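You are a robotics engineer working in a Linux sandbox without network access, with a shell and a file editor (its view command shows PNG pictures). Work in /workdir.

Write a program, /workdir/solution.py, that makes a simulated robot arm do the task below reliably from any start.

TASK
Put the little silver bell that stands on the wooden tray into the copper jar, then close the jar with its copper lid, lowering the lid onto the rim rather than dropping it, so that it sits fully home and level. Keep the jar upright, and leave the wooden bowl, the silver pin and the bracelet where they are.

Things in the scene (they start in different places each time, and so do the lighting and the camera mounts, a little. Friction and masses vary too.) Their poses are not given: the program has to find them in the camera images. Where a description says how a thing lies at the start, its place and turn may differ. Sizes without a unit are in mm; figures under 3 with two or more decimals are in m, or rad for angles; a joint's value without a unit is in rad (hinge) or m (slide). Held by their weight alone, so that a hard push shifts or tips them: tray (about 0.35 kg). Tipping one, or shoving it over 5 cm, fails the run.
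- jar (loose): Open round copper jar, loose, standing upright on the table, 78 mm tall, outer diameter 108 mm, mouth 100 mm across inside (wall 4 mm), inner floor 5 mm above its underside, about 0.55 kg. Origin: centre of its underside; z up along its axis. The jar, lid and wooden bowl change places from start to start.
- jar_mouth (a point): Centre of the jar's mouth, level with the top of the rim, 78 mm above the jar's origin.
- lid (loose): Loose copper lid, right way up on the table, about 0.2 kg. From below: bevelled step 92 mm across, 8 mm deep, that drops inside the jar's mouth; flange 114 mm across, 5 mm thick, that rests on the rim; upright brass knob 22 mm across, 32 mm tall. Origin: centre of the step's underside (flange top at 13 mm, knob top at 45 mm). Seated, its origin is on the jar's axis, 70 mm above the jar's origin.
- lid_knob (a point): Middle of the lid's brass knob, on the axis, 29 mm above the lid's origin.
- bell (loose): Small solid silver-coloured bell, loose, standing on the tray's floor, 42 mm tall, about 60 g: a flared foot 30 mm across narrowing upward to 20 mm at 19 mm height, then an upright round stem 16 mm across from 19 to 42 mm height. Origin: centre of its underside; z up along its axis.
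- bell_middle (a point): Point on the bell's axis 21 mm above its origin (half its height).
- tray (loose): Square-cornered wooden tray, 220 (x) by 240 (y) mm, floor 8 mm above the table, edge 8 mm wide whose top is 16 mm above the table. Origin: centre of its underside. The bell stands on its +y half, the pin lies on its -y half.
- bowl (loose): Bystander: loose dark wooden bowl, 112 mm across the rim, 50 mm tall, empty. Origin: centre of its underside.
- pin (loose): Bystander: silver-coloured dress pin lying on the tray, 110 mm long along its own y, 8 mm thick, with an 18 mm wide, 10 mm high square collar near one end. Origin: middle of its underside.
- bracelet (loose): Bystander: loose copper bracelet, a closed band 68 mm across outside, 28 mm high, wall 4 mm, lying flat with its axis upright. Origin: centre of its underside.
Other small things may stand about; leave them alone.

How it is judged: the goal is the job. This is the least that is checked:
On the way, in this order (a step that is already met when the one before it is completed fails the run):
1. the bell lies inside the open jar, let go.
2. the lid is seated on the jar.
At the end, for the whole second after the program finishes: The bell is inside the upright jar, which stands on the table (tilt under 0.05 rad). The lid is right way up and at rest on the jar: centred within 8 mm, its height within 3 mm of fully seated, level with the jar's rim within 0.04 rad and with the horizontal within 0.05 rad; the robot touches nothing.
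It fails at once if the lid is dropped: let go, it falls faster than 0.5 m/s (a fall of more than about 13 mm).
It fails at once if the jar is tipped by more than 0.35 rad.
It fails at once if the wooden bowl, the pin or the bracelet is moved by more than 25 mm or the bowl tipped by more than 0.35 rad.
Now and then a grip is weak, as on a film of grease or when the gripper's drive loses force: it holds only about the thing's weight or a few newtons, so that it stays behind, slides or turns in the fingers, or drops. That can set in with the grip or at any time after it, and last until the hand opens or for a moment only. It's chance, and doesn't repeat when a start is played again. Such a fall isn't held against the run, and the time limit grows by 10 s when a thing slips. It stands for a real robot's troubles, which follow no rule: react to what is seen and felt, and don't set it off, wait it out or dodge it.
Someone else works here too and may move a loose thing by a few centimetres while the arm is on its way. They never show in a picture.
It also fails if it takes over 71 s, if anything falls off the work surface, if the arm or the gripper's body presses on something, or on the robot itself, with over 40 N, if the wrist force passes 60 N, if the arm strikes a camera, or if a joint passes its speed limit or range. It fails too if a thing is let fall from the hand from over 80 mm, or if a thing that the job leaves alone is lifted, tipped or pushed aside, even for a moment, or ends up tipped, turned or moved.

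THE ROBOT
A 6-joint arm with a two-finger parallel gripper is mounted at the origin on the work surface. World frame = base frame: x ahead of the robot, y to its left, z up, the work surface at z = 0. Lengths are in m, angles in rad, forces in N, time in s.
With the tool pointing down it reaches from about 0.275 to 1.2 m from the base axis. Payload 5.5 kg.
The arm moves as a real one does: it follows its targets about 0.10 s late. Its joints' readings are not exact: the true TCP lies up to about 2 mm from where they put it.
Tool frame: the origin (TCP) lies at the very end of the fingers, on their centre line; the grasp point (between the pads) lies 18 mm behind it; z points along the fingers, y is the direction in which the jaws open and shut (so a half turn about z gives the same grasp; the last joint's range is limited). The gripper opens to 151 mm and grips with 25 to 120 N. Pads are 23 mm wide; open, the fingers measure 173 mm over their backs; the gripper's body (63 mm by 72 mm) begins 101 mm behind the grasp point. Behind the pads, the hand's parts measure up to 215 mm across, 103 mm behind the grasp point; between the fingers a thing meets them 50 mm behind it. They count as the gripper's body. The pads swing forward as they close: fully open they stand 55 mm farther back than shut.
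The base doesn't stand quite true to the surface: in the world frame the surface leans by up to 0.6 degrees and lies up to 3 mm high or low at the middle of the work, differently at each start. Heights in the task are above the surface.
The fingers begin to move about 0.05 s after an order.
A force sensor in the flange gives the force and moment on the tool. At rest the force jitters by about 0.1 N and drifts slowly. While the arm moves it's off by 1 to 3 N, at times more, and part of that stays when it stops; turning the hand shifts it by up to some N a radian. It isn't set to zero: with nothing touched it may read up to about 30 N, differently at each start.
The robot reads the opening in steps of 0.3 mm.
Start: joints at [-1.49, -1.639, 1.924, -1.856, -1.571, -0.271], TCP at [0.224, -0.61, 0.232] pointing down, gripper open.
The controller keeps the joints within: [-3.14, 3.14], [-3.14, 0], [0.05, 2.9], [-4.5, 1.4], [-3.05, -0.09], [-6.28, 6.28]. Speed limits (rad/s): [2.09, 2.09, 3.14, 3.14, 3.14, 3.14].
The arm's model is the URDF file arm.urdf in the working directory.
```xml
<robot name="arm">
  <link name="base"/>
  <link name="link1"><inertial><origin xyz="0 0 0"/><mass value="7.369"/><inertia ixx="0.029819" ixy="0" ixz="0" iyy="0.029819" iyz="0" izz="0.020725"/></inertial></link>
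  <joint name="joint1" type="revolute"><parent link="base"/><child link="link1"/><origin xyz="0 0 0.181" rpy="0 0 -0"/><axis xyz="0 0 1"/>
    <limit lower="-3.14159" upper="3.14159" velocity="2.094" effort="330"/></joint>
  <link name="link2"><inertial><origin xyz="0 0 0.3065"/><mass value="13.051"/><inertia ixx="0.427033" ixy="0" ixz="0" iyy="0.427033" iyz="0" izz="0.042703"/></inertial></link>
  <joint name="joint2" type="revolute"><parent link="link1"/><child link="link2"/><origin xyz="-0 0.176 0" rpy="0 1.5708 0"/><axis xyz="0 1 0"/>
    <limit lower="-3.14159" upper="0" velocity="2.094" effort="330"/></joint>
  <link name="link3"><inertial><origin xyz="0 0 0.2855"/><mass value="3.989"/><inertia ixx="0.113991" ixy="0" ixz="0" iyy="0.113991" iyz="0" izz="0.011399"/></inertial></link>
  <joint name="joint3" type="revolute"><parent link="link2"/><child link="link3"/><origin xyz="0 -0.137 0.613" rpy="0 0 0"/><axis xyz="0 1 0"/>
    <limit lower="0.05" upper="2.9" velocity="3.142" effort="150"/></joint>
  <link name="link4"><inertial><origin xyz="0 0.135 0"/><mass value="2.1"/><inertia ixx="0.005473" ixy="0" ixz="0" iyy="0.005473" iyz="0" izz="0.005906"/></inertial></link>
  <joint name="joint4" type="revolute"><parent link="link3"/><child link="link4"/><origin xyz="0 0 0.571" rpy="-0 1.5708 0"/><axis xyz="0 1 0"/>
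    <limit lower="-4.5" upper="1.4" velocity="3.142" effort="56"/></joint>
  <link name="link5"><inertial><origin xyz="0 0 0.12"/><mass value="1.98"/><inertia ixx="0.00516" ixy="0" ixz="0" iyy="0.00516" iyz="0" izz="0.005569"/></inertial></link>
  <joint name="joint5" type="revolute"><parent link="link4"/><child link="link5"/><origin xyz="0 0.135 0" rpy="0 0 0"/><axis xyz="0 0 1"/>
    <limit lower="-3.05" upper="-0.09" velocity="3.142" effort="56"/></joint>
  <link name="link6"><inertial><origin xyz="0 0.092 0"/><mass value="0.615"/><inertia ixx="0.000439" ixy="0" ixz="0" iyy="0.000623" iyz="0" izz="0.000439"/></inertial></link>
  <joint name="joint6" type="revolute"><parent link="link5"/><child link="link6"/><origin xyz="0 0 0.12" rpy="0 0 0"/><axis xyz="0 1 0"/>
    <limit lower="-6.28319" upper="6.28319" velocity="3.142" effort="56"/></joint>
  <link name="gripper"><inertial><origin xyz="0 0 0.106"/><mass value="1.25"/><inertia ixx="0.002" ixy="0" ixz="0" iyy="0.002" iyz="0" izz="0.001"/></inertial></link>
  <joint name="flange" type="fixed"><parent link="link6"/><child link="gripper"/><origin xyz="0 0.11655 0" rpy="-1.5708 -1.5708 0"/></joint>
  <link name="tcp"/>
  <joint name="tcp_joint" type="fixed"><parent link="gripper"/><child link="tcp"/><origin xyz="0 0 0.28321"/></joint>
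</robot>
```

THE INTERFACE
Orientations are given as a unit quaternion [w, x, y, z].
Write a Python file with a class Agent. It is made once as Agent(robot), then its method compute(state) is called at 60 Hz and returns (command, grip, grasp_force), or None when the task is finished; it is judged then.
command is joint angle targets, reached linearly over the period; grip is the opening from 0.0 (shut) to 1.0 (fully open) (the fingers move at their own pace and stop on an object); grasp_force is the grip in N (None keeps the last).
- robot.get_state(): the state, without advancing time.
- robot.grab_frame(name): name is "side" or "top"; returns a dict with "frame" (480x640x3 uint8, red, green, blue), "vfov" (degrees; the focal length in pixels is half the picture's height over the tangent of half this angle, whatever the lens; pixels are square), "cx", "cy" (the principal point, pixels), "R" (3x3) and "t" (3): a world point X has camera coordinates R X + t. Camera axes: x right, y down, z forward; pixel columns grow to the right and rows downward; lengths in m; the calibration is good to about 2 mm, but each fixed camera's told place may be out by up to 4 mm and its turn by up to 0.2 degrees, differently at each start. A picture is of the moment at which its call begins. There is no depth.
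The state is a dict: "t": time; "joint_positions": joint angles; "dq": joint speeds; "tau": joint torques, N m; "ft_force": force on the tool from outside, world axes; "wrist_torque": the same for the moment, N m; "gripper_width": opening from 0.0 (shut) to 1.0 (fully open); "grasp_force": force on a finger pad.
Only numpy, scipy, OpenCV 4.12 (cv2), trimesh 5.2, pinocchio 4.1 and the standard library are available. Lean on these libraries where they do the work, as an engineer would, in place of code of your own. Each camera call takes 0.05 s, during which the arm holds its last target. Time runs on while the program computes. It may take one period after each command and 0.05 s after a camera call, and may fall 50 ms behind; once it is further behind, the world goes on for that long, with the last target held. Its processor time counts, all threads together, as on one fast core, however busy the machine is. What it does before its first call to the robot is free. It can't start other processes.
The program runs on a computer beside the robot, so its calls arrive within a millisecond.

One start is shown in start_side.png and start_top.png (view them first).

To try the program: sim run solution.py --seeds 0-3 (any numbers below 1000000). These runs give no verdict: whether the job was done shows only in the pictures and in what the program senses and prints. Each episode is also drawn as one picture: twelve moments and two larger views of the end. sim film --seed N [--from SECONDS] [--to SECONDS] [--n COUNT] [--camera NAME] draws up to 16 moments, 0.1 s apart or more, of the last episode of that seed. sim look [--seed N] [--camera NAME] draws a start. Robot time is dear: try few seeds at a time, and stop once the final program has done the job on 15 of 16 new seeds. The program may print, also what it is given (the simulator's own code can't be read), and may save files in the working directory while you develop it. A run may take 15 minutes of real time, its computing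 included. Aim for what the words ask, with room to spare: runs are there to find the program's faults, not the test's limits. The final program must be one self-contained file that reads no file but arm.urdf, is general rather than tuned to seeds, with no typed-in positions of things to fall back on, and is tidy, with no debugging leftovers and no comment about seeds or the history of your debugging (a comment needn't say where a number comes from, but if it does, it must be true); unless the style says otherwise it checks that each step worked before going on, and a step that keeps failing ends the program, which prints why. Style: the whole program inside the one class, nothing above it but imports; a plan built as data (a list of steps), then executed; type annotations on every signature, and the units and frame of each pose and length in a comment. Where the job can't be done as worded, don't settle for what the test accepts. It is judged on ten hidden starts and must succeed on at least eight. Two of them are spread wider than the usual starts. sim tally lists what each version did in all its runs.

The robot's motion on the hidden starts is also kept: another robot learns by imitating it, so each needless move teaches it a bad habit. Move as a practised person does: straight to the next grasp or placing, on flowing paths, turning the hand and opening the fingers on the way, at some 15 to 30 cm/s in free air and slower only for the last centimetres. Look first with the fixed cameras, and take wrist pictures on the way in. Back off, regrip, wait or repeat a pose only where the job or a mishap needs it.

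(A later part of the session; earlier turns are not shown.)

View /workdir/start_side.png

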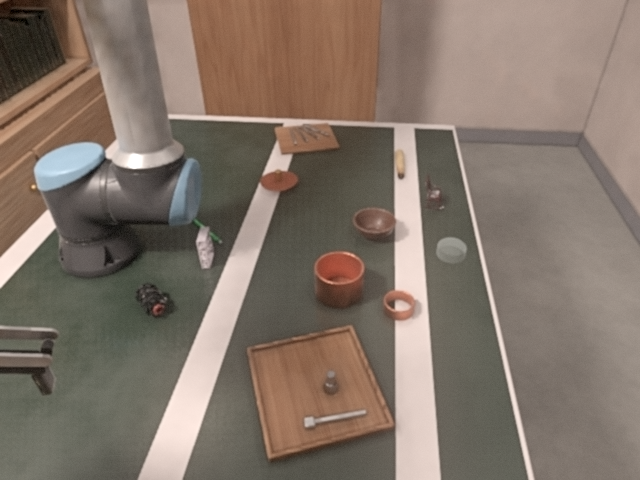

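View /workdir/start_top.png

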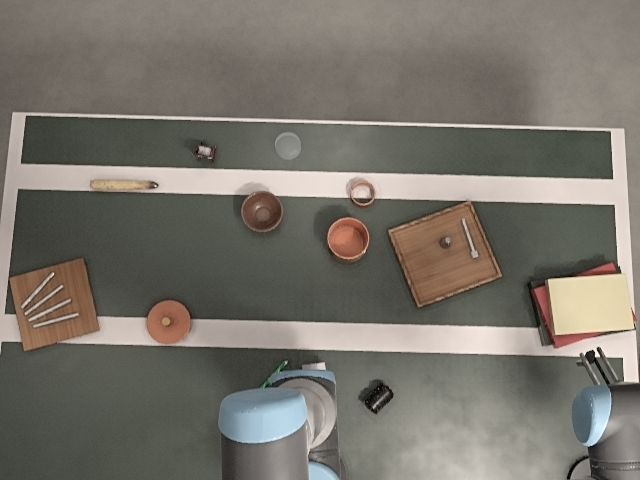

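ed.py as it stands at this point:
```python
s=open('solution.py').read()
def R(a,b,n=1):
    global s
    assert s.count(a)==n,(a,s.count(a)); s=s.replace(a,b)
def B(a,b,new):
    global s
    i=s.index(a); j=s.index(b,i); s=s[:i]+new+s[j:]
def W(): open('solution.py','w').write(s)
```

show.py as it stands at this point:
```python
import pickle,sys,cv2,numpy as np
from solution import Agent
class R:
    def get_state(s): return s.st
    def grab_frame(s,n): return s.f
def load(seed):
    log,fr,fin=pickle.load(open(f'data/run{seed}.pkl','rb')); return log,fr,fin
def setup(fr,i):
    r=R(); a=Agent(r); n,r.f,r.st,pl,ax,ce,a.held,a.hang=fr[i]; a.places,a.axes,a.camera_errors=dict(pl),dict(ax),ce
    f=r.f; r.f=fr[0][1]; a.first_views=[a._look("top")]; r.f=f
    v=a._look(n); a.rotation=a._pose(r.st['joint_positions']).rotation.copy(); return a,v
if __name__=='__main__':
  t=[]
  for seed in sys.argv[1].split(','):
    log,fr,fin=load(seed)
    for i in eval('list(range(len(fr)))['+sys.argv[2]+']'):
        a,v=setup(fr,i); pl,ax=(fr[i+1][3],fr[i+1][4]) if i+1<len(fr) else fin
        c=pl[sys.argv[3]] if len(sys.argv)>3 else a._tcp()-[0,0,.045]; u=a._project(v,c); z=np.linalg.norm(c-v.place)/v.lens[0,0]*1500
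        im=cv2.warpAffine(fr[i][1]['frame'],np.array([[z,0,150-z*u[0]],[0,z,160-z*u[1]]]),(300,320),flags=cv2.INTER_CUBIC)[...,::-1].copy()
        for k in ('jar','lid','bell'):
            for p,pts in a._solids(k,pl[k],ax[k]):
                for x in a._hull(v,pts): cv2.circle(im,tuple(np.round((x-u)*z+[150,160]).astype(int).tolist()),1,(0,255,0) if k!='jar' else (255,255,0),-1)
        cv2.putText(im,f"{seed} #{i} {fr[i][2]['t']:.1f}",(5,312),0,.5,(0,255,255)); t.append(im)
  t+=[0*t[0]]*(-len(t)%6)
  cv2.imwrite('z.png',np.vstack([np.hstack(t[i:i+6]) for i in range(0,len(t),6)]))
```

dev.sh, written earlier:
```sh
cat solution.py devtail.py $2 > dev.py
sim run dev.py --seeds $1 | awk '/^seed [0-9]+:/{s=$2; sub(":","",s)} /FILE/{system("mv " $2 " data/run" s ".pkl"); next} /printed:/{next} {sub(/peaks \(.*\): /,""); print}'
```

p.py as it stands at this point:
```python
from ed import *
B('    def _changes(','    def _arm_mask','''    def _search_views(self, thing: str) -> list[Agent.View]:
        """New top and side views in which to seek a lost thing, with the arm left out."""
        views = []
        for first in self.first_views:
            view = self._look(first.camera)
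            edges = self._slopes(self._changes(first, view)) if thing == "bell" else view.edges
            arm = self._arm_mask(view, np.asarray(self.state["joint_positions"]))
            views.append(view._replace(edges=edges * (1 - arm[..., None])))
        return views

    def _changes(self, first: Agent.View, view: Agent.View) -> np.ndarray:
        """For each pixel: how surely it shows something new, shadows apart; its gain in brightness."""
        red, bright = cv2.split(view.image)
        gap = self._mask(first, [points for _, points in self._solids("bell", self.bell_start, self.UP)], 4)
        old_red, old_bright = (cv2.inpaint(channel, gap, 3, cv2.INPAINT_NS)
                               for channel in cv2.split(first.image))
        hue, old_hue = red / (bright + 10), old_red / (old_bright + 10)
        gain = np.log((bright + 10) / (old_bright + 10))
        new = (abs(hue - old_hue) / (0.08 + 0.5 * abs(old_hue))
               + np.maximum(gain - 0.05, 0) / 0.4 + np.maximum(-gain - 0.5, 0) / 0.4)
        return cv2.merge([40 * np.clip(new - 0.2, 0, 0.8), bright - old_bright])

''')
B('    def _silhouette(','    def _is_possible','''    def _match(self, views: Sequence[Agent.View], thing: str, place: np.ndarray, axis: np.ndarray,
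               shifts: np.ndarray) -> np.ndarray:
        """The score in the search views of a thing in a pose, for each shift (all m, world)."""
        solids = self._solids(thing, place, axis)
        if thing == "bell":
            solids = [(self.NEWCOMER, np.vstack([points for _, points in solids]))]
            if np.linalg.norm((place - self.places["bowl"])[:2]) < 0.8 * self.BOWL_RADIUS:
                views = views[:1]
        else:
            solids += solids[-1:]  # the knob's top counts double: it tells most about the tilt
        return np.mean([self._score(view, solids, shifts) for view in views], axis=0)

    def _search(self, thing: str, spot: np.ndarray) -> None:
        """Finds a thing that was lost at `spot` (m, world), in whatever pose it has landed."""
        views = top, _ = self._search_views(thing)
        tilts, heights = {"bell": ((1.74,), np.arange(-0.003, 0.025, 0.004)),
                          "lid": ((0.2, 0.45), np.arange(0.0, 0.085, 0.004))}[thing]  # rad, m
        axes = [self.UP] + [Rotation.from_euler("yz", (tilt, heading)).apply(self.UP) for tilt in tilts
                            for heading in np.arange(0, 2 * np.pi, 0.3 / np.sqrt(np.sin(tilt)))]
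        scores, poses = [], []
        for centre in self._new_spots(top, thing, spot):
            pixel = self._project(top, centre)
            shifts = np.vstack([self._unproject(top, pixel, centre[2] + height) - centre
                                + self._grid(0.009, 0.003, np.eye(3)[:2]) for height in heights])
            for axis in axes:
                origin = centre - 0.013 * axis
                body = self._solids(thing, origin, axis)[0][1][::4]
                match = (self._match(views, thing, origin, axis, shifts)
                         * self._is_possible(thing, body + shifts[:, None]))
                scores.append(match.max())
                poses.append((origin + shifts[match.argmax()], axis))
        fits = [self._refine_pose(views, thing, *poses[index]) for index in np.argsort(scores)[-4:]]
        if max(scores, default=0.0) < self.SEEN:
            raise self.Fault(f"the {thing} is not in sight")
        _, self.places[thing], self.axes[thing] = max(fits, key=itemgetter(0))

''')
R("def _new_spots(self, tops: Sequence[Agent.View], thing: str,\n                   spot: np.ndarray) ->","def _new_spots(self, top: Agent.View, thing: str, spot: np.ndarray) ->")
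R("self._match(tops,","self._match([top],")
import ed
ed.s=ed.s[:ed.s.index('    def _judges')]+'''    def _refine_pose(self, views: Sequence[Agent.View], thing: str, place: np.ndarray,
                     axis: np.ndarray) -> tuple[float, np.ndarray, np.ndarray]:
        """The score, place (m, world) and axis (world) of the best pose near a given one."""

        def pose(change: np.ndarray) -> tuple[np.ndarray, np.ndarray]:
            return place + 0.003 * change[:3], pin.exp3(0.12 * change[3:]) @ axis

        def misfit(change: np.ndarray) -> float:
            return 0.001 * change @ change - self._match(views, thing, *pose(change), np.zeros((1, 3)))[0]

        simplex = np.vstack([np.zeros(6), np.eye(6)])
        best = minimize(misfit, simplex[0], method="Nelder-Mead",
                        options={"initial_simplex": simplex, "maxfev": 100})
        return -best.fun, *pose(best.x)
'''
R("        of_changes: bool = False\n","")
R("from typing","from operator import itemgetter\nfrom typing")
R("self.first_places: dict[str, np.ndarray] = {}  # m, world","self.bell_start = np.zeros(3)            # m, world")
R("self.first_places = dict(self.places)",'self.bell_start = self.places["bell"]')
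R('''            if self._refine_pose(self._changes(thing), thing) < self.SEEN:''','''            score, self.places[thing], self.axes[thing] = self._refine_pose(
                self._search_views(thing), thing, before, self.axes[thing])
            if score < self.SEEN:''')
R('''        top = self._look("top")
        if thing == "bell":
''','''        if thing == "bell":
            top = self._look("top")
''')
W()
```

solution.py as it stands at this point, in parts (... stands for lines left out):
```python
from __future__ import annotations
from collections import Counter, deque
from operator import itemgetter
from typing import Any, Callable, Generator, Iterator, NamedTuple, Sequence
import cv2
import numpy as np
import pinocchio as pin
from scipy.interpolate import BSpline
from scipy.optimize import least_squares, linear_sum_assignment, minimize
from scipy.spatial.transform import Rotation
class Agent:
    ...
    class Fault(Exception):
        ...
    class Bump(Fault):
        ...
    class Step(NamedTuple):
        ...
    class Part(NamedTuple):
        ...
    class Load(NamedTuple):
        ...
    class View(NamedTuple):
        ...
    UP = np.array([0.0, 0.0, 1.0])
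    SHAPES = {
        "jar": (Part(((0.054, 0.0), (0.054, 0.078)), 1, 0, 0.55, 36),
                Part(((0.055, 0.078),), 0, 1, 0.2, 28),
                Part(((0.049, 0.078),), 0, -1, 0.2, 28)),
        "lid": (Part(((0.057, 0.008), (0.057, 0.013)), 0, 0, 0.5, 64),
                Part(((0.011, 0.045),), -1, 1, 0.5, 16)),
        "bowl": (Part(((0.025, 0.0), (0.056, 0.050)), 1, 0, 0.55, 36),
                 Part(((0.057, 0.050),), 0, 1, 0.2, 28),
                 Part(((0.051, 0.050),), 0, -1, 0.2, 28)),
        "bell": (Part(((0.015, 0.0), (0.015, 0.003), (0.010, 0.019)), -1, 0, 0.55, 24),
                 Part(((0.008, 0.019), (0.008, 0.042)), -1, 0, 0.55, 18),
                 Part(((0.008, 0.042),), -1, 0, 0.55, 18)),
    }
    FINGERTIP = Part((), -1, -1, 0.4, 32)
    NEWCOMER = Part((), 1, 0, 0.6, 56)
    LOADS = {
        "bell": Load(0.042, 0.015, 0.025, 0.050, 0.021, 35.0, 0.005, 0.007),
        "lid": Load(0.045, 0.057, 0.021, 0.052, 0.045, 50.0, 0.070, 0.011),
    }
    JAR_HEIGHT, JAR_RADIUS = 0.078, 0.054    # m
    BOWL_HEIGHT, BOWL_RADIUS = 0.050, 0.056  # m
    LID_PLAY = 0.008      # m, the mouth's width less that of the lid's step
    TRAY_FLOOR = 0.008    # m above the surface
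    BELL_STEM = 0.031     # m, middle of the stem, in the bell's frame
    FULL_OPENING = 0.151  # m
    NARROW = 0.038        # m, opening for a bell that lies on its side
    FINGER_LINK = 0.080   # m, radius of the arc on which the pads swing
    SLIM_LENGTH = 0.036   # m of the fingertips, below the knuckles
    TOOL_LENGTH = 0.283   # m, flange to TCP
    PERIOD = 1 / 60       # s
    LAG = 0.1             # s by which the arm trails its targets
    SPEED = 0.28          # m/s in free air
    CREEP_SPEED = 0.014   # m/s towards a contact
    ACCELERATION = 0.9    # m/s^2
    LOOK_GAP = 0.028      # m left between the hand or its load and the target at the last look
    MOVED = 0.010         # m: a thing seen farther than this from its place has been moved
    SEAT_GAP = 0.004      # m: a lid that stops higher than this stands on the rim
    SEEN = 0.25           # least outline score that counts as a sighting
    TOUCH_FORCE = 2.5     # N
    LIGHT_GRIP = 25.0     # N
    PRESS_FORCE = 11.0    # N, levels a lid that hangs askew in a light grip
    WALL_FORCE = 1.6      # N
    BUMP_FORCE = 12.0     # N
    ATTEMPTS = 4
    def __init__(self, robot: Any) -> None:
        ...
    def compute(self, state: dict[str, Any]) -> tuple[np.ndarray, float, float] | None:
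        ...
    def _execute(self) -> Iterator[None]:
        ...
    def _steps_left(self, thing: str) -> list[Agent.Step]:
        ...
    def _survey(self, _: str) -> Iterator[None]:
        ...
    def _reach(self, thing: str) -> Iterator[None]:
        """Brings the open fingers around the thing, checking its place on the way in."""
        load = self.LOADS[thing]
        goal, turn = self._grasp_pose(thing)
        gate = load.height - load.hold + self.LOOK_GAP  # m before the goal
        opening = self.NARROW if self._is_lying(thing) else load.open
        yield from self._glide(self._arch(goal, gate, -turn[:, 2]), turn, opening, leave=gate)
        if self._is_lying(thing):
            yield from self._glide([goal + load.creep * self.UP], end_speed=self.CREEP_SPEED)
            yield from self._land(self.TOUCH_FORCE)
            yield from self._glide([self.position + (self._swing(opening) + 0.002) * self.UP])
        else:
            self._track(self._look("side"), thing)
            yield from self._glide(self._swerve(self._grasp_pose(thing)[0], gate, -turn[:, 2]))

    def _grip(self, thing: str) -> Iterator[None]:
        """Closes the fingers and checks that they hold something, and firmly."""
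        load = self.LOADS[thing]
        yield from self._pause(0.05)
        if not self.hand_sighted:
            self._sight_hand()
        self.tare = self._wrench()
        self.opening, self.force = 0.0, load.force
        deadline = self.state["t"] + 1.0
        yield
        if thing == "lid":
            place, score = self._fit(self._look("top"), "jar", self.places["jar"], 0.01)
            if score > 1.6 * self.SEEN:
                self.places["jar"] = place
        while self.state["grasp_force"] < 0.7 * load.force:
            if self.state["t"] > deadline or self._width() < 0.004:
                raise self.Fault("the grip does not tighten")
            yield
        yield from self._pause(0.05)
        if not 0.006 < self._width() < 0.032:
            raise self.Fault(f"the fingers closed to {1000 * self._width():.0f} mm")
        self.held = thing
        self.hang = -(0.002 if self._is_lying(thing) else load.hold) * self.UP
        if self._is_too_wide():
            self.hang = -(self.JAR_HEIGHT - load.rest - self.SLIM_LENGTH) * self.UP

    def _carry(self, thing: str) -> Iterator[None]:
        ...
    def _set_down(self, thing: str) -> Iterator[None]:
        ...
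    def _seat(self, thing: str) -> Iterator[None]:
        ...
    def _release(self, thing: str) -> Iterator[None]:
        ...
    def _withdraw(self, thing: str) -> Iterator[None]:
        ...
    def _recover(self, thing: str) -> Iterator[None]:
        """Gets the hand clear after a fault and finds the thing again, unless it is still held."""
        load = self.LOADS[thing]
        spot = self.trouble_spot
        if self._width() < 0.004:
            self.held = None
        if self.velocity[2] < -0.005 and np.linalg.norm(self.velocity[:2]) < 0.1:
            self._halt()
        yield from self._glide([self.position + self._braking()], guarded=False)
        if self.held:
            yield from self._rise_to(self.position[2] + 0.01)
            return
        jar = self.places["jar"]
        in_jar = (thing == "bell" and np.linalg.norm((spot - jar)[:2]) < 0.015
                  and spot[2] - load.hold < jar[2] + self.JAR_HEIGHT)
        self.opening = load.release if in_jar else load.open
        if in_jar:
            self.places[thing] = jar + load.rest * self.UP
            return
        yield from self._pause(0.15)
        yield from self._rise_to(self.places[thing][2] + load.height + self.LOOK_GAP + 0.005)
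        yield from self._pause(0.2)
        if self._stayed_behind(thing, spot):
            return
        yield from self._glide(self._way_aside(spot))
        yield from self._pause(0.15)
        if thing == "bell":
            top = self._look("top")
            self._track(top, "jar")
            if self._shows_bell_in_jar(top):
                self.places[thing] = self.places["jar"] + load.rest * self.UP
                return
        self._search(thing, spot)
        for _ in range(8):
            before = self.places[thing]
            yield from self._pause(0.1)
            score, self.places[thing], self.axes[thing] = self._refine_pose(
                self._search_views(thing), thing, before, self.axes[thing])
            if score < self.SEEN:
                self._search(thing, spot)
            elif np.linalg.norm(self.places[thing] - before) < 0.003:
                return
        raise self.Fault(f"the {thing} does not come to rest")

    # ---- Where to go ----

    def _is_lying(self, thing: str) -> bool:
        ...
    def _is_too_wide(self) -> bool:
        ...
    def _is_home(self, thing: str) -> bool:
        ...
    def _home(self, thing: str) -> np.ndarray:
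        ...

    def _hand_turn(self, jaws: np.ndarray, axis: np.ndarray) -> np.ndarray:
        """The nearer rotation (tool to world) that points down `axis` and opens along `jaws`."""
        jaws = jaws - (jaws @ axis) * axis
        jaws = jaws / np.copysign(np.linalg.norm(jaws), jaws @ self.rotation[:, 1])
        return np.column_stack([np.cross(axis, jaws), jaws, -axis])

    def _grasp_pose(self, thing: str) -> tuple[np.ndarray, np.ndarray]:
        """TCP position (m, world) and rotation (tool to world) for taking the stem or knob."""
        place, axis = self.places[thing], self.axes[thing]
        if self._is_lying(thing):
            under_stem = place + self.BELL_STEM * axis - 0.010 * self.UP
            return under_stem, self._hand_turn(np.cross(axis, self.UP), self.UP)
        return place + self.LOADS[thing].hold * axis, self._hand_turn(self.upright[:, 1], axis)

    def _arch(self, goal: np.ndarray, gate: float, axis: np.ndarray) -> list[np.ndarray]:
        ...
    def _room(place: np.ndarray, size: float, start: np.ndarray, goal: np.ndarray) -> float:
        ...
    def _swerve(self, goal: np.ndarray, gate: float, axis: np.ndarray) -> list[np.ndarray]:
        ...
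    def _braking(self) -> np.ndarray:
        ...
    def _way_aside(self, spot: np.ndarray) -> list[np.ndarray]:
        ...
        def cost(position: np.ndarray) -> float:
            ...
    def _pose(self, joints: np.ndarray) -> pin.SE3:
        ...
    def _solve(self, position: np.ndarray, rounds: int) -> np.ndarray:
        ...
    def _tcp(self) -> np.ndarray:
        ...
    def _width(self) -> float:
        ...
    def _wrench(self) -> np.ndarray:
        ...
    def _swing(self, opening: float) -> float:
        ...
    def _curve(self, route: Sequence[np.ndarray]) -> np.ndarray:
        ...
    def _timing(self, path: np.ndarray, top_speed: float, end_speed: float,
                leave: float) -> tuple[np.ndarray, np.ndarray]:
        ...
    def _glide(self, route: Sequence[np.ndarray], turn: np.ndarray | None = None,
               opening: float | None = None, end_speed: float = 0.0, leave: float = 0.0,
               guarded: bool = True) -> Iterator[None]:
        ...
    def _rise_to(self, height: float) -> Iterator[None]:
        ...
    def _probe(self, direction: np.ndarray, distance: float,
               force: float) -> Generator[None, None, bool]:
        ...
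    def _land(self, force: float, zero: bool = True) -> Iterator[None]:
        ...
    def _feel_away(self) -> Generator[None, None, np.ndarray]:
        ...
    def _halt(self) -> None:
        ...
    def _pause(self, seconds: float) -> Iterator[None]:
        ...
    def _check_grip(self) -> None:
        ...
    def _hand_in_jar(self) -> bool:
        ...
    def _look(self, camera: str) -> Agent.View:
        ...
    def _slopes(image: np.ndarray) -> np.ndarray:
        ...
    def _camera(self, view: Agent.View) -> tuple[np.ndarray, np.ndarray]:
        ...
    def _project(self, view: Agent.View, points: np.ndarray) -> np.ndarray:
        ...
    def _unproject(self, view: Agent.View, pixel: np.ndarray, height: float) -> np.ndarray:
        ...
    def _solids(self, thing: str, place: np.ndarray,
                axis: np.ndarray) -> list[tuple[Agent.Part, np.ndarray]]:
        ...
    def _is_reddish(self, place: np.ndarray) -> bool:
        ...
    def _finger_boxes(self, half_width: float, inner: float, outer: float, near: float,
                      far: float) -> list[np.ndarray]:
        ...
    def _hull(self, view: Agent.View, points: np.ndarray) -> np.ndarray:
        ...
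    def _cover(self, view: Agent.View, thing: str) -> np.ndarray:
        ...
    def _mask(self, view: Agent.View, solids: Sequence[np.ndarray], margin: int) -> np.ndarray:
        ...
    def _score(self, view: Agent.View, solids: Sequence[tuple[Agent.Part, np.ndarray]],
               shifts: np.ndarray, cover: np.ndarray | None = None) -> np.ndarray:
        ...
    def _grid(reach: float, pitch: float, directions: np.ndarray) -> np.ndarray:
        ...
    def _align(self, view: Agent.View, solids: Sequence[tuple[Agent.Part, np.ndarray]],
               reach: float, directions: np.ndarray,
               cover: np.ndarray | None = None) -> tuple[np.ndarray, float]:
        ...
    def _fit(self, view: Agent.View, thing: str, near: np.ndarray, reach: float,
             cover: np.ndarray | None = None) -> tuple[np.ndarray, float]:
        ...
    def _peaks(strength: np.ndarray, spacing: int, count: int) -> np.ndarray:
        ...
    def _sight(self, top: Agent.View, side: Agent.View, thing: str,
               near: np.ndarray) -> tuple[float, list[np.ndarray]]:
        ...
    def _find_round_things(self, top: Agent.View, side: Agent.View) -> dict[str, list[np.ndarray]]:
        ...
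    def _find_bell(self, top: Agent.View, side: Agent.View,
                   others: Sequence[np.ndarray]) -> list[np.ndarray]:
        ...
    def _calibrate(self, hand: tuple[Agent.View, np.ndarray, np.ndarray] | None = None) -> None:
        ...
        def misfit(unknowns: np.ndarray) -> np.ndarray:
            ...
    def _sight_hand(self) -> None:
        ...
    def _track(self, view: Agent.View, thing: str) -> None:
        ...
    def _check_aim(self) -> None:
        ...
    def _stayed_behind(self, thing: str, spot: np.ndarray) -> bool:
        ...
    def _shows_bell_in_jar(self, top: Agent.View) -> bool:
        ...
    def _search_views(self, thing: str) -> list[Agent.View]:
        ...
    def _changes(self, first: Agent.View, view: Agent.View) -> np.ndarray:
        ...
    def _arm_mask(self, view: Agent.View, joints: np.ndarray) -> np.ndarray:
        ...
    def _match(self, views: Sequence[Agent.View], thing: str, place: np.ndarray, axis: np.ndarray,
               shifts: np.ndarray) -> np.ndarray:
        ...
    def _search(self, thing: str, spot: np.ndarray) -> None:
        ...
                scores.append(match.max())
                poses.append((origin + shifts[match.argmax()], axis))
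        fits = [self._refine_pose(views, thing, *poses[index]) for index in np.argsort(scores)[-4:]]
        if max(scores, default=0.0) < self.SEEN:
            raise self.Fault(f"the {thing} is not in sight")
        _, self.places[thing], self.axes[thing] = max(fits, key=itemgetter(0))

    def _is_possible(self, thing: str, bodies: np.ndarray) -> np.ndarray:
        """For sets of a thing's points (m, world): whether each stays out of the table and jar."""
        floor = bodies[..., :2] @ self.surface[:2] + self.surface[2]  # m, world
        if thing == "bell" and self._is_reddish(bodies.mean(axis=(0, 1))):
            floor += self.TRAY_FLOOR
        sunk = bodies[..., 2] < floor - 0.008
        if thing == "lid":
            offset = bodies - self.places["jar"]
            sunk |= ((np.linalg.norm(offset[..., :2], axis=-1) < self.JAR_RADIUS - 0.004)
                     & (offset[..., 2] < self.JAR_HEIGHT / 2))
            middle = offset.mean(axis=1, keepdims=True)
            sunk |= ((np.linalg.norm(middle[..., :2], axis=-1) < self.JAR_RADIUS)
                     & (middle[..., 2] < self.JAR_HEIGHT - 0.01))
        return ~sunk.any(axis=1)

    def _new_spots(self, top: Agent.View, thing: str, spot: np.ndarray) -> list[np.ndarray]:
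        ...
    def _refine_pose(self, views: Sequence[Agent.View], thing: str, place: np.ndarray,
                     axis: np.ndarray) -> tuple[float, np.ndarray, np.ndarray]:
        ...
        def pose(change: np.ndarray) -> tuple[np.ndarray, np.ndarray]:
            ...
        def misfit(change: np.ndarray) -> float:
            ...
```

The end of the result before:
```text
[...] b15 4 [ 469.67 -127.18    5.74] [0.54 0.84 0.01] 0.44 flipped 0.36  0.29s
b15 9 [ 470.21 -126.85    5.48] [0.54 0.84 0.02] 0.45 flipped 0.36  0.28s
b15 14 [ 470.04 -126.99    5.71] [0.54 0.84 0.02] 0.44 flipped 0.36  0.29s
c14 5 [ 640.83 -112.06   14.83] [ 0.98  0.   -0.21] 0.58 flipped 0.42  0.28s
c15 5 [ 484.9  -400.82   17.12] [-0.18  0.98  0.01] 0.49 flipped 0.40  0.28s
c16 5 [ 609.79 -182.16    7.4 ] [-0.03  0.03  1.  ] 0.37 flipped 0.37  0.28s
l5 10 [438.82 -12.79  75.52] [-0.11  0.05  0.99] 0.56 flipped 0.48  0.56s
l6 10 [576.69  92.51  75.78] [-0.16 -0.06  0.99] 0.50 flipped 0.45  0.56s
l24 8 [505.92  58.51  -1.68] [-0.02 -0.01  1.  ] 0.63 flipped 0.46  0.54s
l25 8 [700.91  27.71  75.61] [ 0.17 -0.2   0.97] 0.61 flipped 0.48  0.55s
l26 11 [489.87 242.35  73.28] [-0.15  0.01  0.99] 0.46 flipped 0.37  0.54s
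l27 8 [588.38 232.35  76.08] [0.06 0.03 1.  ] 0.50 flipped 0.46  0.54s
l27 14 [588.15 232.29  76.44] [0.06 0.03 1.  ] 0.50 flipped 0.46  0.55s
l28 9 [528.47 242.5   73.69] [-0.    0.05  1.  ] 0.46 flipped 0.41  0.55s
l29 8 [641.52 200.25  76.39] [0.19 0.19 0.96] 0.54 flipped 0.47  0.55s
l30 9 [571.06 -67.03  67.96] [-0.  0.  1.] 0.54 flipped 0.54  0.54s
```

```bash
cd /workdir; cat > p.py <<'E'
from ed import *
R("        fits = [self._refine_pose(views, thing, *poses[index]) for index in np.argsort(scores)[-4:]]\n","")
R("max(fits, key=itemgetter(0))","self._refine_pose(\n            views, thing, *poses[np.argmax(scores)])")
R("from operator import itemgetter\n","")
R('''< 0.003:
                return
        raise self.Fault(f"the {thing} does not come to rest")
''','''< 0.003:
                if thing == "lid":
                    self._lean_lid()
                return
        raise self.Fault(f"the {thing} does not come to rest")
''')
R('''    def _is_possible(''','''    def _lean_lid(self) -> None:
        """Corrects the tilt of a lid that lies off centre on the jar, whose rim blurs its outline.

        With its step on the rim at one side only, such a lid leans towards the jar's axis.
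        """
        load = self.LOADS["lid"]
        offset = self.places["lid"] - self.places["jar"] - load.rest * self.UP
        distance = np.linalg.norm(offset[:2])
        if 0.005 < distance < 0.035 and offset[2] > 0.002 and self.axes["lid"][2] > 0.97:
            knob = self.places["lid"] + load.height * self.axes["lid"]
            tilt = min(16.0 * distance, 0.22)  # rad
            self.axes["lid"] = np.r_[-np.sin(tilt) * offset[:2] / distance, np.cos(tilt)]
            self.places["lid"] = knob - load.height * self.axes["lid"]

    def _is_possible(''')
W()
E
python3 p.py; F='track |hand \[|topjar|drawn'
sed "s/==K/=='lid'/; s/(.005,.12)/(.06,.13)/" inj_drop.py > i.py; bash dev.sh 27,31,32,33 i.py| grep -Ev "$F"; sed "s/==K/=='bell'/" inj_drop.py > i.py; bash dev.sh 34-36 i.py| grep -Ev "$F"; sed 's/\.008/.012/' inj_slide.py > i.py; bash dev.sh 23 i.py| grep -Ev "$F"; python3 show.py 27,31,32,33,23 -1:
```

View /workdir/z.png

```text
seed 27: ran (23.01 s, 0.56 s of it while the program computed)
  {'wrist_N': 12.88, 'joint_speed': 0.28}; upsets: ['jar was moved 32 mm at 5.2 s']
    8.0 touch bell -2.3 [0.3 0.3 2.7] w 14.8
    INJECT 0.08539830827192932
    12.8 s, carry lid: the lid slipped out of the fingers
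    home? lid [ -8.9 -21.9  75.2] [ 8.9 19.9 97.6]
    20.8 touch lid -0.6 [-0.2 -0.3  5. ] w 18.8
    final [-1.2  3.7  0. ] 0.42
    Done: the bell is in the jar and the lid is seated.
seed 31: ran (21.98 s, 0.58 s of it while the program computed)
  {'wrist_N': 12.22, 'joint_speed': 0.23}; upsets: ['jar was moved 18 mm at 4.8 s']
    7.1 touch bell 1.9 [-1.1  0.3  5.8] w 12.7
    INJECT 0.0763640074516762
    11.5 s, carry lid: the lid slipped out of the fingers
    home? lid [-14.8  12.4  72.6] [ 16.3 -14.5  97.6]
    19.8 touch lid -1.9 [-0.3 -1.   3.2] w 18.8
    final [1.9 1.9 0. ] 0.50
    Done: the bell is in the jar and the lid is seated.
seed 32: ran (38.39 s, 0.51 s of it while the program computed)
  {'wrist_N': 15.29, 'joint_speed': 0.25}
    4.0 s, carry bell: the bell slipped out of the fingers
    home? bell [  21.3 -700.2    7.5] [  0.   0. 100.]
    11.0 touch bell -0.5 [-3.1 -0.7 13. ] w 13.0
    INJECT 0.06911757865567686
    17.3 s, carry lid: the lid slipped out of the fingers
    home? lid [  1.  -38.4  75.8] [-0.4 21.8 97.6]
    25.3 touch lid 11.9 [-0.2 -1.6  9.7] w 17.8
    25.3 touch lid 11.7 [-1.  -2.3 13.8] w 17.8
    27.2 touch lid 11.5 [-3.9 -2.1 12.5] w 17.8
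    29.0 touch lid 11.9 [-2.6 -1.7 12.9] w 17.8
    30.8 touch lid 12.3 [-2.7 -0.6 13. ] w 17.8
    32.4 s, seat lid: the lid does not go into the jar's mouth
    34.4 touch lid 2.6 [-0.1  0.2  2.7] w 17.8
    34.7 touch lid 0.3 [-1.4  1.4 11.4] w 17.8
    36.2 touch lid 0.1 [-1.7  1.9 11.3] w 17.8
    final [4.4 3.7 0. ] 0.53
    Done: the bell is in the jar and the lid is seated.
seed 33: ran (26.18 s, 0.53 s of it while the program computed)
  {'wrist_N': 12.03, 'joint_speed': 0.26}; upsets: ['jar was moved 18 mm at 7.5 s']
    3.9 s, carry bell: the bell slipped out of the fingers
    home? bell [-188.6 -277.9    8.6] [  0.   0. 100.]
    9.9 touch bell -1.8 [-0.6  1.3  9.9] w 12.7
    INJECT 0.08422095663250433
    15.5 s, carry lid: the lid slipped out of the fingers
    home? lid [-13.8  12.4  72.7] [ 15.9 -14.9  97.6]
    24.0 touch lid -1.2 [-0.6 -0.8  3.1] w 18.6
    final [-0.6  0.   0. ] 0.37
    Done: the bell is in the jar and the lid is seated.
4 run
seed 34: stopped at 10.18 s: the force at the wrist passed 60 N (10.18 s, 0.27 s of it while the program computed)
  {'wrist_N': 70.85, 'joint_speed': 0.4}
    INJECT 0.10201139385270394
    6.1 s, carry bell: the bell slipped out of the fingers
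    home? bell [  6.8 -84.5  18.3] [-50.1  70.1 -50.8]
    10.2 s, reach bell: the hand met something
seed 35: ran (18.27 s, 0.07 s of it while the program computed)
  {'wrist_N': 12.11, 'joint_speed': 0.42}; upsets: ['jar was moved 22 mm at 2.7 s']
    INJECT 0.011244827713976814
    5.6 s, carry bell: the bell slipped out of the fingers
    home? bell [0. 0. 5.] [  0.   0. 100.]
    16.1 touch lid -1.3 [-3.   1.1 13.6] w 18.8
    final [2.5 0.6 0. ] 0.49
    Done: the bell is in the jar and the lid is seated.
seed 36: ran (15.16 s, 0.07 s of it while the program computed)
  {'wrist_N': 11.13, 'joint_speed': 0.28}
    INJECT 0.08984934134034527
    5.6 s, carry bell: the bell slipped out of the fingers
    home? bell [0. 0. 5.] [  0.   0. 100.]
    13.0 touch lid 2.4 [-1.9  1.  12.4] w 18.6
    final [1.8 1.8 0. ] 0.44
    Done: the bell is in the jar and the lid is seated.
3 run
seed 23: ran (16.6 s, 0.07 s of it while the program computed)
  {'wrist_N': 23.17, 'joint_speed': 0.29}; upsets: ['jar was moved 27 mm at 5.0 s']
    7.7 touch bell 10.1 [0.5 0.8 7.4] w 11.7
    13.1 touch lid -0.3 [-3.7 -1.2 12.9] w 17.3
    13.1 touch lid -0.3 [-3.7 -1.2 12.9] w 17.3
    14.5 touch lid -0.3 [-2.6 -0.8 11.9] w 17.3
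    final [ 4.3 -0.6  0. ] 0.47
    Done: the bell is in the jar and the lid is seated.
1 run
```

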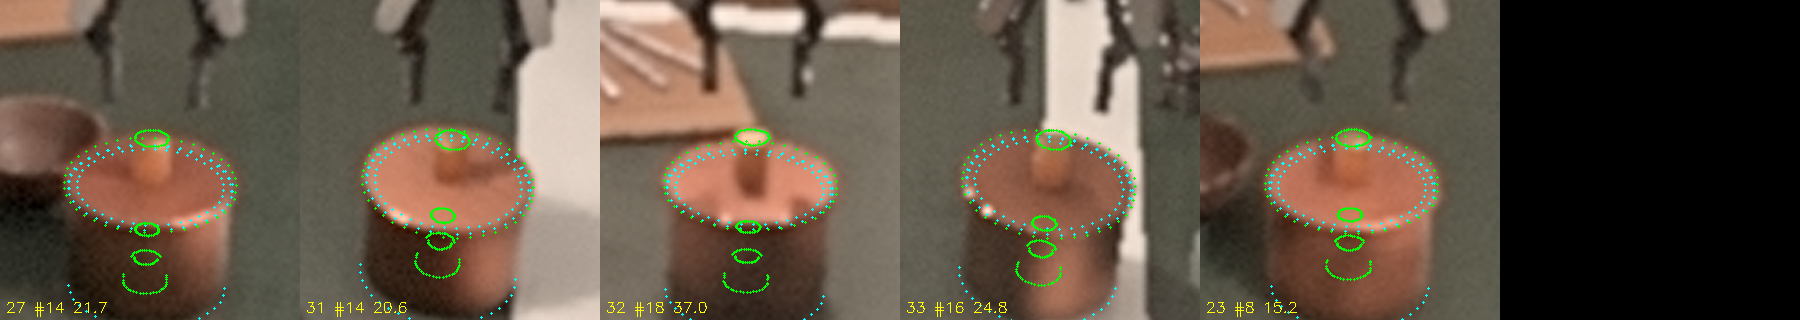

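```bash
cd /workdir; cat > p.py <<'E'
from ed import *
B('    def _grasp_pose','    def _arch','''    def _grasp(self, thing: str) -> tuple[np.ndarray, np.ndarray, float]:
        """TCP position (m, world), rotation (tool to world) and opening (m) for taking a thing.

        That is by the knob or stem, unless the bell has fallen next to the jar or the bowl: then
        the jaws open along the wall and lean away from it.
        """
        load, place, axis = self.LOADS[thing], self.places[thing], self.axes[thing]
        if self._is_lying(thing):
            goal, middle = (place + along * axis - 0.010 * self.UP
                            for along in (self.BELL_STEM, load.height / 2))
            turn, opening = self._hand_turn(np.cross(axis, self.UP), self.UP), self.NARROW
        else:
            goal = middle = place + load.hold * axis
            turn, opening = self._hand_turn(self.upright[:, 1], axis), load.open
        knuckles = goal + np.outer(np.linspace(-1, 1, 5), (opening / 2 + 0.02) * turn[:, 1])
        for vessel in ("jar", "bowl") if thing == "bell" else ():
            outward = (middle - self.places[vessel]) * (1, 1, 0)
            distance = np.linalg.norm(outward)
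            room = np.linalg.norm((knuckles - self.places[vessel])[:, :2], axis=1).min()
            if distance > self.JAR_RADIUS - 0.01 and room < self.BOWL_RADIUS + 0.025:
                jaws = np.cross(self.UP, outward / distance)
                return middle, self._hand_turn(jaws, pin.exp3(0.35 * jaws) @ self.UP), self.WIDE
        return goal, turn, opening

''')
R("goal, turn = self._grasp_pose(thing)","goal, turn, opening = self._grasp(thing)")
R("        opening = self.NARROW if self._is_lying(thing) else load.open\n","")
R("self._grasp_pose(thing)[0]","self._grasp(thing)[0]")
R("    FINGER_LINK =","    WIDE = 0.062          # m, opening that spans the bell in any direction\n    FINGER_LINK =")
R("self._width() < 0.032:","self._width() < load.height + 0.005:")
R("self._glide([goal + load.creep * self.UP], end_speed=self.CREEP_SPEED)","self._glide([goal + load.creep * self.UP], end_speed=self.CREEP_SPEED)")
W()
E
python3 p.py; F='track |hand \[|topjar|drawn'
sed "s/==K/=='bell'/; s/(.005,.12)/(.10,.135)/" inj_drop.py > i.py; bash dev.sh 34-37 i.py| grep -Ev "$F"; cat solution.py | sed -n 1,420p; awk 'length>100' solution.py | wc -l
```

```text
seed 34: ran (25.8 s, 0.65 s of it while the program computed)
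  {'wrist_N': 13.93, 'joint_speed': 0.4}
    INJECT 0.13418806271585848
    6.0 s, carry bell: the bell slipped out of the fingers
    home? bell [ 29.8 -58.4  14.6] [ 96.2  21.6 -16.7]
    20.7 touch lid 1.4 [-1.9 -0.8  9.7] w 18.3
    final [22.4  4.4  0. ] 0.32
    21.5 s, withdraw lid: the lid does not sit level on the jar
    home? lid [-0.8 -0.1 69.1] [ 3.  -1.2 99.9]
    Done: the bell is in the jar and the lid is seated.
seed 35: ran (17.17 s, 0.07 s of it while the program computed)
  {'wrist_N': 11.67, 'joint_speed': 0.42}; upsets: ['jar was moved 22 mm at 2.7 s']
    INJECT 0.12204366268201135
    5.1 s, carry bell: the bell slipped out of the fingers
    home? bell [0. 0. 5.] [  0.   0. 100.]
    15.0 touch lid -1.3 [-2.7  0.9 13.8] w 18.8
    final [1.9 1.2 0. ] 0.49
    Done: the bell is in the jar and the lid is seated.
seed 36: ran (15.11 s, 0.07 s of it while the program computed)
  {'wrist_N': 11.13, 'joint_speed': 0.28}
    INJECT 0.1020702778411542
    5.6 s, carry bell: the bell slipped out of the fingers
    home? bell [0. 0. 5.] [  0.   0. 100.]
    12.9 touch lid 2.4 [-2.6  1.3 13.2] w 18.6
    final [0.6 0.6 0. ] 0.43
    Done: the bell is in the jar and the lid is seated.
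seed 37: ran (21.44 s, 0.26 s of it while the program computed)
  {'wrist_N': 28.61, 'joint_speed': 0.37}
    INJECT 0.12341115378403313
    5.1 s, carry bell: the bell slipped out of the fingers
    home? bell [-69.6 -94.8  11.9] [-47.8 -86.3 -16.3]
    13.6 touch bell -1.3 [-0.4 -0.6  4. ] w 12.7
    19.2 touch lid 0.8 [-4.2  1.6 13.5] w 18.3
    final [ 0.  -1.2  0. ] 0.49
    Done: the bell is in the jar and the lid is seated.
4 run
from __future__ import annotations

from collections import Counter, deque
from typing import Any, Callable, Generator, Iterator, NamedTuple, Sequence

import cv2
import numpy as np
import pinocchio as pin
from scipy.interpolate import BSpline
from scipy.optimize import least_squares, linear_sum_assignment, minimize
from scipy.spatial.transform import Rotation


class Agent:
    """Puts the bell into the jar, then closes the jar with its lid.

    Things are found by fitting their known outlines to the pictures of the two fixed cameras.
    The jaws are held across the side camera's line of sight, so that it can check each target
    once more on the way in. Things are set down by touch.

    Units are m, rad, s and N. Positions, directions and rotations are in the world (base) frame
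    unless a comment says otherwise; a thing's position is that of its origin; px are pixels.
    """

    class Fault(Exception):
        """A step did not have the result it should."""

    class Bump(Fault):
        """The hand or its load met something unexpectedly."""

    class Step(NamedTuple):
        action: Callable[[str], Iterator[None]]
        thing: str

    class Part(NamedTuple):
        """A convex piece of an outline. Signs: +1 more inside, -1 less inside, 0 either."""
        rings: tuple[tuple[float, float], ...]  # (radius, height), m, the thing's frame
        redness: int
        brightness: int
        red_share: float  # weight of the redness against the brightness
        samples: int

    class Load(NamedTuple):
        """How a thing is handled."""
        height: float   # m, its top, in its own frame
        radius: float   # m
        hold: float     # m, height of the TCP when gripping, in its own frame
        open: float     # m, opening on the way to it
        release: float  # m, opening that lets it go
        force: float    # N
        rest: float     # m, height of its origin when in place, in the jar's frame
        creep: float    # m, the last stretch down, gone by feel

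    class View(NamedTuple):
        camera: str
        lens: np.ndarray   # 3x3 intrinsic matrix, px
        turn: np.ndarray   # 3x3, world to camera, as told
        place: np.ndarray  # m, world, as told
        image: np.ndarray  # redness and brightness of each pixel
        edges: np.ndarray  # their slopes along the columns, then along the rows

    UP = np.array([0.0, 0.0, 1.0])
    SHAPES = {
        "jar": (Part(((0.054, 0.0), (0.054, 0.078)), 1, 0, 0.55, 36),
                Part(((0.055, 0.078),), 0, 1, 0.2, 28),
                Part(((0.049, 0.078),), 0, -1, 0.2, 28)),
        "lid": (Part(((0.057, 0.008), (0.057, 0.013)), 0, 0, 0.5, 64),
                Part(((0.011, 0.045),), -1, 1, 0.5, 16)),
        "bowl": (Part(((0.025, 0.0), (0.056, 0.050)), 1, 0, 0.55, 36),
                 Part(((0.057, 0.050),), 0, 1, 0.2, 28),
                 Part(((0.051, 0.050),), 0, -1, 0.2, 28)),
        "bell": (Part(((0.015, 0.0), (0.015, 0.003), (0.010, 0.019)), -1, 0, 0.55, 24),
                 Part(((0.008, 0.019), (0.008, 0.042)), -1, 0, 0.55, 18),
                 Part(((0.008, 0.042),), -1, 0, 0.55, 18)),
    }
    FINGERTIP = Part((), -1, -1, 0.4, 32)
    NEWCOMER = Part((), 1, 0, 0.6, 56)
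    LOADS = {
        "bell": Load(0.042, 0.015, 0.025, 0.050, 0.021, 35.0, 0.005, 0.007),
        "lid": Load(0.045, 0.057, 0.021, 0.052, 0.045, 50.0, 0.070, 0.011),
    }
    JAR_HEIGHT, JAR_RADIUS = 0.078, 0.054    # m
    BOWL_HEIGHT, BOWL_RADIUS = 0.050, 0.056  # m
    LID_PLAY = 0.008      # m, the mouth's width less that of the lid's step
    TRAY_FLOOR = 0.008    # m above the surface
    BELL_STEM = 0.031     # m, middle of the stem, in the bell's frame
    FULL_OPENING = 0.151  # m
    NARROW = 0.038        # m, opening for a bell that lies on its side
    WIDE = 0.062          # m, opening that spans the bell in any direction
    FINGER_LINK = 0.080   # m, radius of the arc on which the pads swing
    SLIM_LENGTH = 0.036   # m of the fingertips, below the knuckles
    TOOL_LENGTH = 0.283   # m, flange to TCP
    PERIOD = 1 / 60       # s
    LAG = 0.1             # s by which the arm trails its targets
    SPEED = 0.28          # m/s in free air
    CREEP_SPEED = 0.014   # m/s towards a contact
    ACCELERATION = 0.9    # m/s^2
    LOOK_GAP = 0.028      # m left between the hand or its load and the target at the last look
    MOVED = 0.010         # m: a thing seen farther than this from its place has been moved
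    SEAT_GAP = 0.004      # m: a lid that stops higher than this stands on the rim
    SEEN = 0.25           # least outline score that counts as a sighting
    TOUCH_FORCE = 2.5     # N
    LIGHT_GRIP = 25.0     # N
    PRESS_FORCE = 11.0    # N, levels a lid that hangs askew in a light grip
    WALL_FORCE = 1.6      # N
    BUMP_FORCE = 12.0     # N
    ATTEMPTS = 4

    def __init__(self, robot: Any) -> None:
        cv2.setNumThreads(1)
        self.robot = robot
        self.model = pin.buildModelFromUrdf("arm.urdf")
        self.data = self.model.createData()
        self.tcp_frame = self.model.getFrameId("tcp")

        self.state: dict[str, Any] = {}
        self.wrenches: deque[np.ndarray] = deque(maxlen=6)  # latest readings, N and N m, world
        self.tare = np.zeros(6)           # reading with nothing touched, N and N m, world
        self.joints = np.zeros(6)         # commanded, rad
        self.position = np.zeros(3)       # commanded TCP position, m, world
        self.velocity = np.zeros(3)       # commanded TCP velocity, m/s, world
        self.rotation = np.eye(3)         # commanded, tool to world
        self.upright = np.eye(3)          # tool to world, pointing down, in the working turn
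        self.opening = self.FULL_OPENING  # commanded, m
        self.force = self.LOADS["bell"].force

        self.first_views: list[Agent.View] = []
        self.sightings: list[tuple[Agent.View, str, np.ndarray]] = []  # origins, px
        self.camera_errors = {"top": np.zeros(6), "side": np.zeros(6)}  # m, then rad, world
        self.surface = np.zeros(3)               # z = a x + b y + c, m, world
        self.places: dict[str, np.ndarray] = {}  # m, world
        self.bell_start = np.zeros(3)            # m, world
        self.axes = {thing: self.UP for thing in self.SHAPES}  # each thing's own z, world
        self.held: str | None = None
        self.hang = np.zeros(3)  # from the TCP to the middle of the load's underside, m, world
        self.hand_sighted = False
        self.trouble_spot = np.zeros(3)  # TCP position at the latest fault, m, world

        self.plan = [
            self.Step(self._survey, "scene"),
            self.Step(self._reach, "bell"),
            self.Step(self._grip, "bell"),
            self.Step(self._carry, "bell"),
            self.Step(self._set_down, "bell"),
            self.Step(self._release, "bell"),
            self.Step(self._reach, "lid"),
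            self.Step(self._grip, "lid"),
            self.Step(self._carry, "lid"),
            self.Step(self._seat, "lid"),
            self.Step(self._release, "lid"),
            self.Step(self._withdraw, "lid"),
        ]
        self.program = self._execute()

    def compute(self, state: dict[str, Any]) -> tuple[np.ndarray, float, float] | None:
        self.state = state
        self.wrenches.append(np.r_[state["ft_force"], state["wrist_torque"]])
        try:
            next(self.program)
        except StopIteration:
            return None
        self.joints = self._solve(self.position, 2)
        return self.joints, self.opening / self.FULL_OPENING, self.force

    # ---- The plan and its steps. Each yields once per control period. ----

    def _execute(self) -> Iterator[None]:
        """Runs the plan. After a fault it recovers and takes the plan up where it applies."""
        failures: Counter[Agent.Step] = Counter()
        queue = deque(self.plan)
        while queue:
            step = queue.popleft()
            try:
                yield from step.action(step.thing)
            except self.Fault as fault:
                failures[step] += 1
                if step.action != self._recover:
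                    self.trouble_spot = self._tcp()
                name = f"{step.action.__name__.strip('_')} {step.thing}"
                print(f"{self.state['t']:.1f} s, {name}: {fault}")
                if failures[step] >= self.ATTEMPTS:
                    print(f"Giving up: '{name}' failed {self.ATTEMPTS} times.")
                    return
                queue.appendleft(self.Step(self._recover, step.thing)
                                 if step.thing in self.LOADS else step)
            else:
                if step.action == self._recover:
                    queue = deque(self._steps_left(step.thing))
        print("Done: the bell is in the jar and the lid is seated.")

    def _steps_left(self, thing: str) -> list[Agent.Step]:
        """The rest of the plan, given the state in which a recovery found the thing."""
        if self.held:
            step = self.Step(self._carry, thing)
        elif not self._is_home(thing):
            step = self.Step(self._reach, thing)
        elif thing == "bell":
            step = self.Step(self._reach, "lid")
        else:
            return []
        return self.plan[self.plan.index(step):]

    def _survey(self, _: str) -> Iterator[None]:
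        """Finds the things with both cameras and chooses the hand's working turn."""
        self.joints = np.array(self.state["joint_positions"])
        pose = self._pose(self.joints)
        self.position, self.rotation = pose.translation.copy(), pose.rotation.copy()
        self.tare = self._wrench()
        top, side = self.first_views = [self._look("top"), self._look("side")]
        found = self._find_round_things(top, side)
        found["bell"] = self._find_bell(top, side, [places[0] for places in found.values()])
        self.places = {thing: places[0] for thing, places in found.items()}
        self.sightings = [(view, thing, self._project(view, place))
                          for thing, places in found.items()
                          for view, place in zip(self.first_views, places)]
        self._calibrate()
        self.bell_start = self.places["bell"]
        self.upright = self._hand_turn(np.cross(self.places["jar"] - side.place, self.UP), self.UP)
        yield

    def _reach(self, thing: str) -> Iterator[None]:
        """Brings the open fingers around the thing, checking its place on the way in."""
        load = self.LOADS[thing]
        goal, turn, opening = self._grasp(thing)
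        gate = load.height - load.hold + self.LOOK_GAP  # m before the goal
        yield from self._glide(self._arch(goal, gate, -turn[:, 2]), turn, opening, leave=gate)
        if self._is_lying(thing):
            yield from self._glide([goal + load.creep * self.UP], end_speed=self.CREEP_SPEED)
            yield from self._land(self.TOUCH_FORCE)
            yield from self._glide([self.position + (self._swing(opening) + 0.002) * self.UP])
        else:
            self._track(self._look("side"), thing)
            yield from self._glide(self._swerve(self._grasp(thing)[0], gate, -turn[:, 2]))

    def _grip(self, thing: str) -> Iterator[None]:
        """Closes the fingers and checks that they hold something, and firmly."""
        load = self.LOADS[thing]
        yield from self._pause(0.05)
        if not self.hand_sighted:
            self._sight_hand()
        self.tare = self._wrench()
        self.opening, self.force = 0.0, load.force
        deadline = self.state["t"] + 1.0
        yield
        if thing == "lid":
            place, score = self._fit(self._look("top"), "jar", self.places["jar"], 0.01)
            if score > 1.6 * self.SEEN:
                self.places["jar"] = place
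        while self.state["grasp_force"] < 0.7 * load.force:
            if self.state["t"] > deadline or self._width() < 0.004:
                raise self.Fault("the grip does not tighten")
            yield
        yield from self._pause(0.05)
        if not 0.006 < self._width() < load.height + 0.005:
            raise self.Fault(f"the fingers closed to {1000 * self._width():.0f} mm")
        self.held = thing
        self.hang = -(0.002 if self._is_lying(thing) else load.hold) * self.UP
        if self._is_too_wide():
            self.hang = -(self.JAR_HEIGHT - load.rest - self.SLIM_LENGTH) * self.UP

    def _carry(self, thing: str) -> Iterator[None]:
        """Takes the load to just above its place, checking the jar on the way in."""
        load = self.LOADS[thing]
        gate = self.JAR_HEIGHT + self.LOOK_GAP - load.rest - load.creep  # m before the goal
        route = self._arch(self._home(thing) + load.creep * self.UP, gate, self.UP)
        yield from self._glide(route, self.upright, end_speed=self.CREEP_SPEED, leave=gate)
        self._check_aim()
        route = self._swerve(self._home(thing) + load.creep * self.UP, gate, self.UP)
        try:
            yield from self._glide(route, end_speed=self.CREEP_SPEED)
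        except self.Bump:
            if self.position[2] - self._home(thing)[2] > load.height - load.hold:
                raise
            # The load has slid down in the fingers and landed early.
            yield from self._rise_to(self.position[2] + 0.002)
            yield from self._pause(0.25)

    def _set_down(self, thing: str) -> Iterator[None]:
        """Lowers the bell until it rests on the jar's floor, or as far as the hand fits."""
        if self._is_too_wide():
            yield from self._glide([self._home(thing)])
        else:
            yield from self._land(self.TOUCH_FORCE)

    def _seat(self, thing: str) -> Iterator[None]:
        """Lowers the lid until it rests. If it stops high, eases it into the mouth by feel.

        It is home if it stops at the height of the seat, if it drops off the rim, or if its step
        meets the wall from inside.
        """
        slid = self.hang[2] != -self.LOADS[thing].hold
        seated_below = -np.inf if slid else self._home(thing)[2] + self.SEAT_GAP  # m, TCP, world
        yield from self._land(self.TOUCH_FORCE)
        if self.position[2] < seated_below:
            return
        self.force = self.LIGHT_GRIP
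        for _ in range(self.ATTEMPTS):
            yield from self._land(self.PRESS_FORCE, zero=False)
            if self.position[2] < seated_below:
                return
            if slid:
                seated_below = self.position[2] - self.SEAT_GAP
            away = yield from self._feel_away()
            yield from self._rise_to(self.position[2] + 0.003)
            yield from self._pause(0.25)
            self.tare = self._wrench()
            walled = yield from self._probe(away, self.LID_PLAY + 0.001, self.WALL_FORCE)
            if walled:
                yield from self._glide([self.position - self.LID_PLAY / 2 * away])
            self.places["jar"] = np.r_[(self.position + self.hang)[:2], self.places["jar"][2]]
            if walled:
                yield from self._land(self.PRESS_FORCE, zero=False)
                return
        raise self.Fault("the lid does not go into the jar's mouth")

    def _release(self, thing: str) -> Iterator[None]:
        """Lets go, with no wider an opening than there is room for."""
        self.held = None
        self.places[thing], self.axes[thing] = self.position + self.hang, self.UP
        self.opening = max(self.LOADS[thing].release, self._width() + 0.006)
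        free = min(self.opening - 0.001, self._width() + 0.010)  # m
        deadline = self.state["t"] + 1.0
        while self._width() < free:
            if self.state["t"] > deadline:
                raise self.Fault("the fingers do not open")
            yield

    def _withdraw(self, thing: str) -> Iterator[None]:
        """Lifts the hand clear and checks in the picture that the lid sits on the jar."""
        yield from self._rise_to(self.places[thing][2] + self.LOADS[thing].height + 0.03)
        view = self._look("side")
        seat, jaws = self.places["jar"] + self.LOADS[thing].rest * self.UP, self.upright[:, 1]
        (shift, level), *askew = [
            self._align(view, self._solids(thing, seat, np.cos(tilt) * self.UP + np.sin(tilt) * jaws),
                        0.02, np.eye(3)[:2]) for tilt in (0.0, -0.14, 0.14)]
        if (level < max(self.SEEN, *(score - 0.01 for _, score in askew))
                or abs(shift @ jaws) > 0.007 or np.linalg.norm(shift) > 0.011):
            raise self.Fault("the lid does not sit level on the jar")

    def _recover(self, thing: str) -> Iterator[None]:
        """Gets the hand clear after a fault and finds the thing again, unless it is still held."""
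        load = self.LOADS[thing]
        spot = self.trouble_spot
        if self._width() < 0.004:
            self.held = None
        if self.velocity[2] < -0.005 and np.linalg.norm(self.velocity[:2]) < 0.1:
            self._halt()
        yield from self._glide([self.position + self._braking()], guarded=False)
        if self.held:
            yield from self._rise_to(self.position[2] + 0.01)
            return
        jar = self.places["jar"]
        in_jar = (thing == "bell" and np.linalg.norm((spot - jar)[:2]) < 0.015
                  and spot[2] - load.hold < jar[2] + self.JAR_HEIGHT)
        self.opening = load.release if in_jar else load.open
        if in_jar:
            self.places[thing] = jar + load.rest * self.UP
            return
        yield from self._pause(0.15)
        yield from self._rise_to(self.places[thing][2] + load.height + self.LOOK_GAP + 0.005)
        yield from self._pause(0.2)
        if self._stayed_behind(thing, spot):
            return
        yield from self._glide(self._way_aside(spot))
        yield from self._pause(0.15)
        if thing == "bell":
            top = self._look("top")
            self._track(top, "jar")
            if self._shows_bell_in_jar(top):
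                self.places[thing] = self.places["jar"] + load.rest * self.UP
                return
        self._search(thing, spot)
        for _ in range(8):
            before = self.places[thing]
            yield from self._pause(0.1)
            score, self.places[thing], self.axes[thing] = self._refine_pose(
                self._search_views(thing), thing, before, self.axes[thing])
            if score < self.SEEN:
                self._search(thing, spot)
            elif np.linalg.norm(self.places[thing] - before) < 0.003:
                if thing == "lid":
                    self._lean_lid()
                return
        raise self.Fault(f"the {thing} does not come to rest")

    # ---- Where to go ----

    def _is_lying(self, thing: str) -> bool:
        return bool(thing == "bell" and self.axes[thing][2] < 0.6)

    def _is_too_wide(self) -> bool:
        """Whether the bell is held by its foot, so that only the fingertips may enter the jar."""
        return self.held == "bell" and self._width() > 0.018

    def _is_home(self, thing: str) -> bool:
        """Whether the thing, as last seen, is where the job wants it."""
        offset = self.places[thing] - self.places["jar"] - self.LOADS[thing].rest * self.UP
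        if thing == "bell":
            return bool(np.linalg.norm(offset[:2]) < self.JAR_RADIUS)
        return bool(np.linalg.norm(offset[:2]) < 0.004 and abs(offset[2]) < self.SEAT_GAP)

    def _home(self, thing: str) -> np.ndarray:
        """The TCP position (m, world) at which the load rests in its place."""
        return self.places["jar"] + self.LOADS[thing].rest * self.UP - self.hang

    def _hand_turn(self, jaws: np.ndarray, axis: np.ndarray) -> np.ndarray:
        """The nearer rotation (tool to world) that points down `axis` and opens along `jaws`."""
        jaws = jaws - (jaws @ axis) * axis
        jaws = jaws / np.copysign(np.linalg.norm(jaws), jaws @ self.rotation[:, 1])
        return np.column_stack([np.cross(axis, jaws), jaws, -axis])

    def _grasp(self, thing: str) -> tuple[np.ndarray, np.ndarray, float]:
        """TCP position (m, world), rotation (tool to world) and opening (m) for taking a thing.

        That is by the knob or stem, unless the bell has fallen next to the jar or the bowl: then
        the jaws open along the wall and lean away from it.
        """
        load, place, axis = self.LOADS[thing], self.places[thing], self.axes[thing]
        if self._is_lying(thing):
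            goal, middle = (place + along * axis - 0.010 * self.UP
11
```

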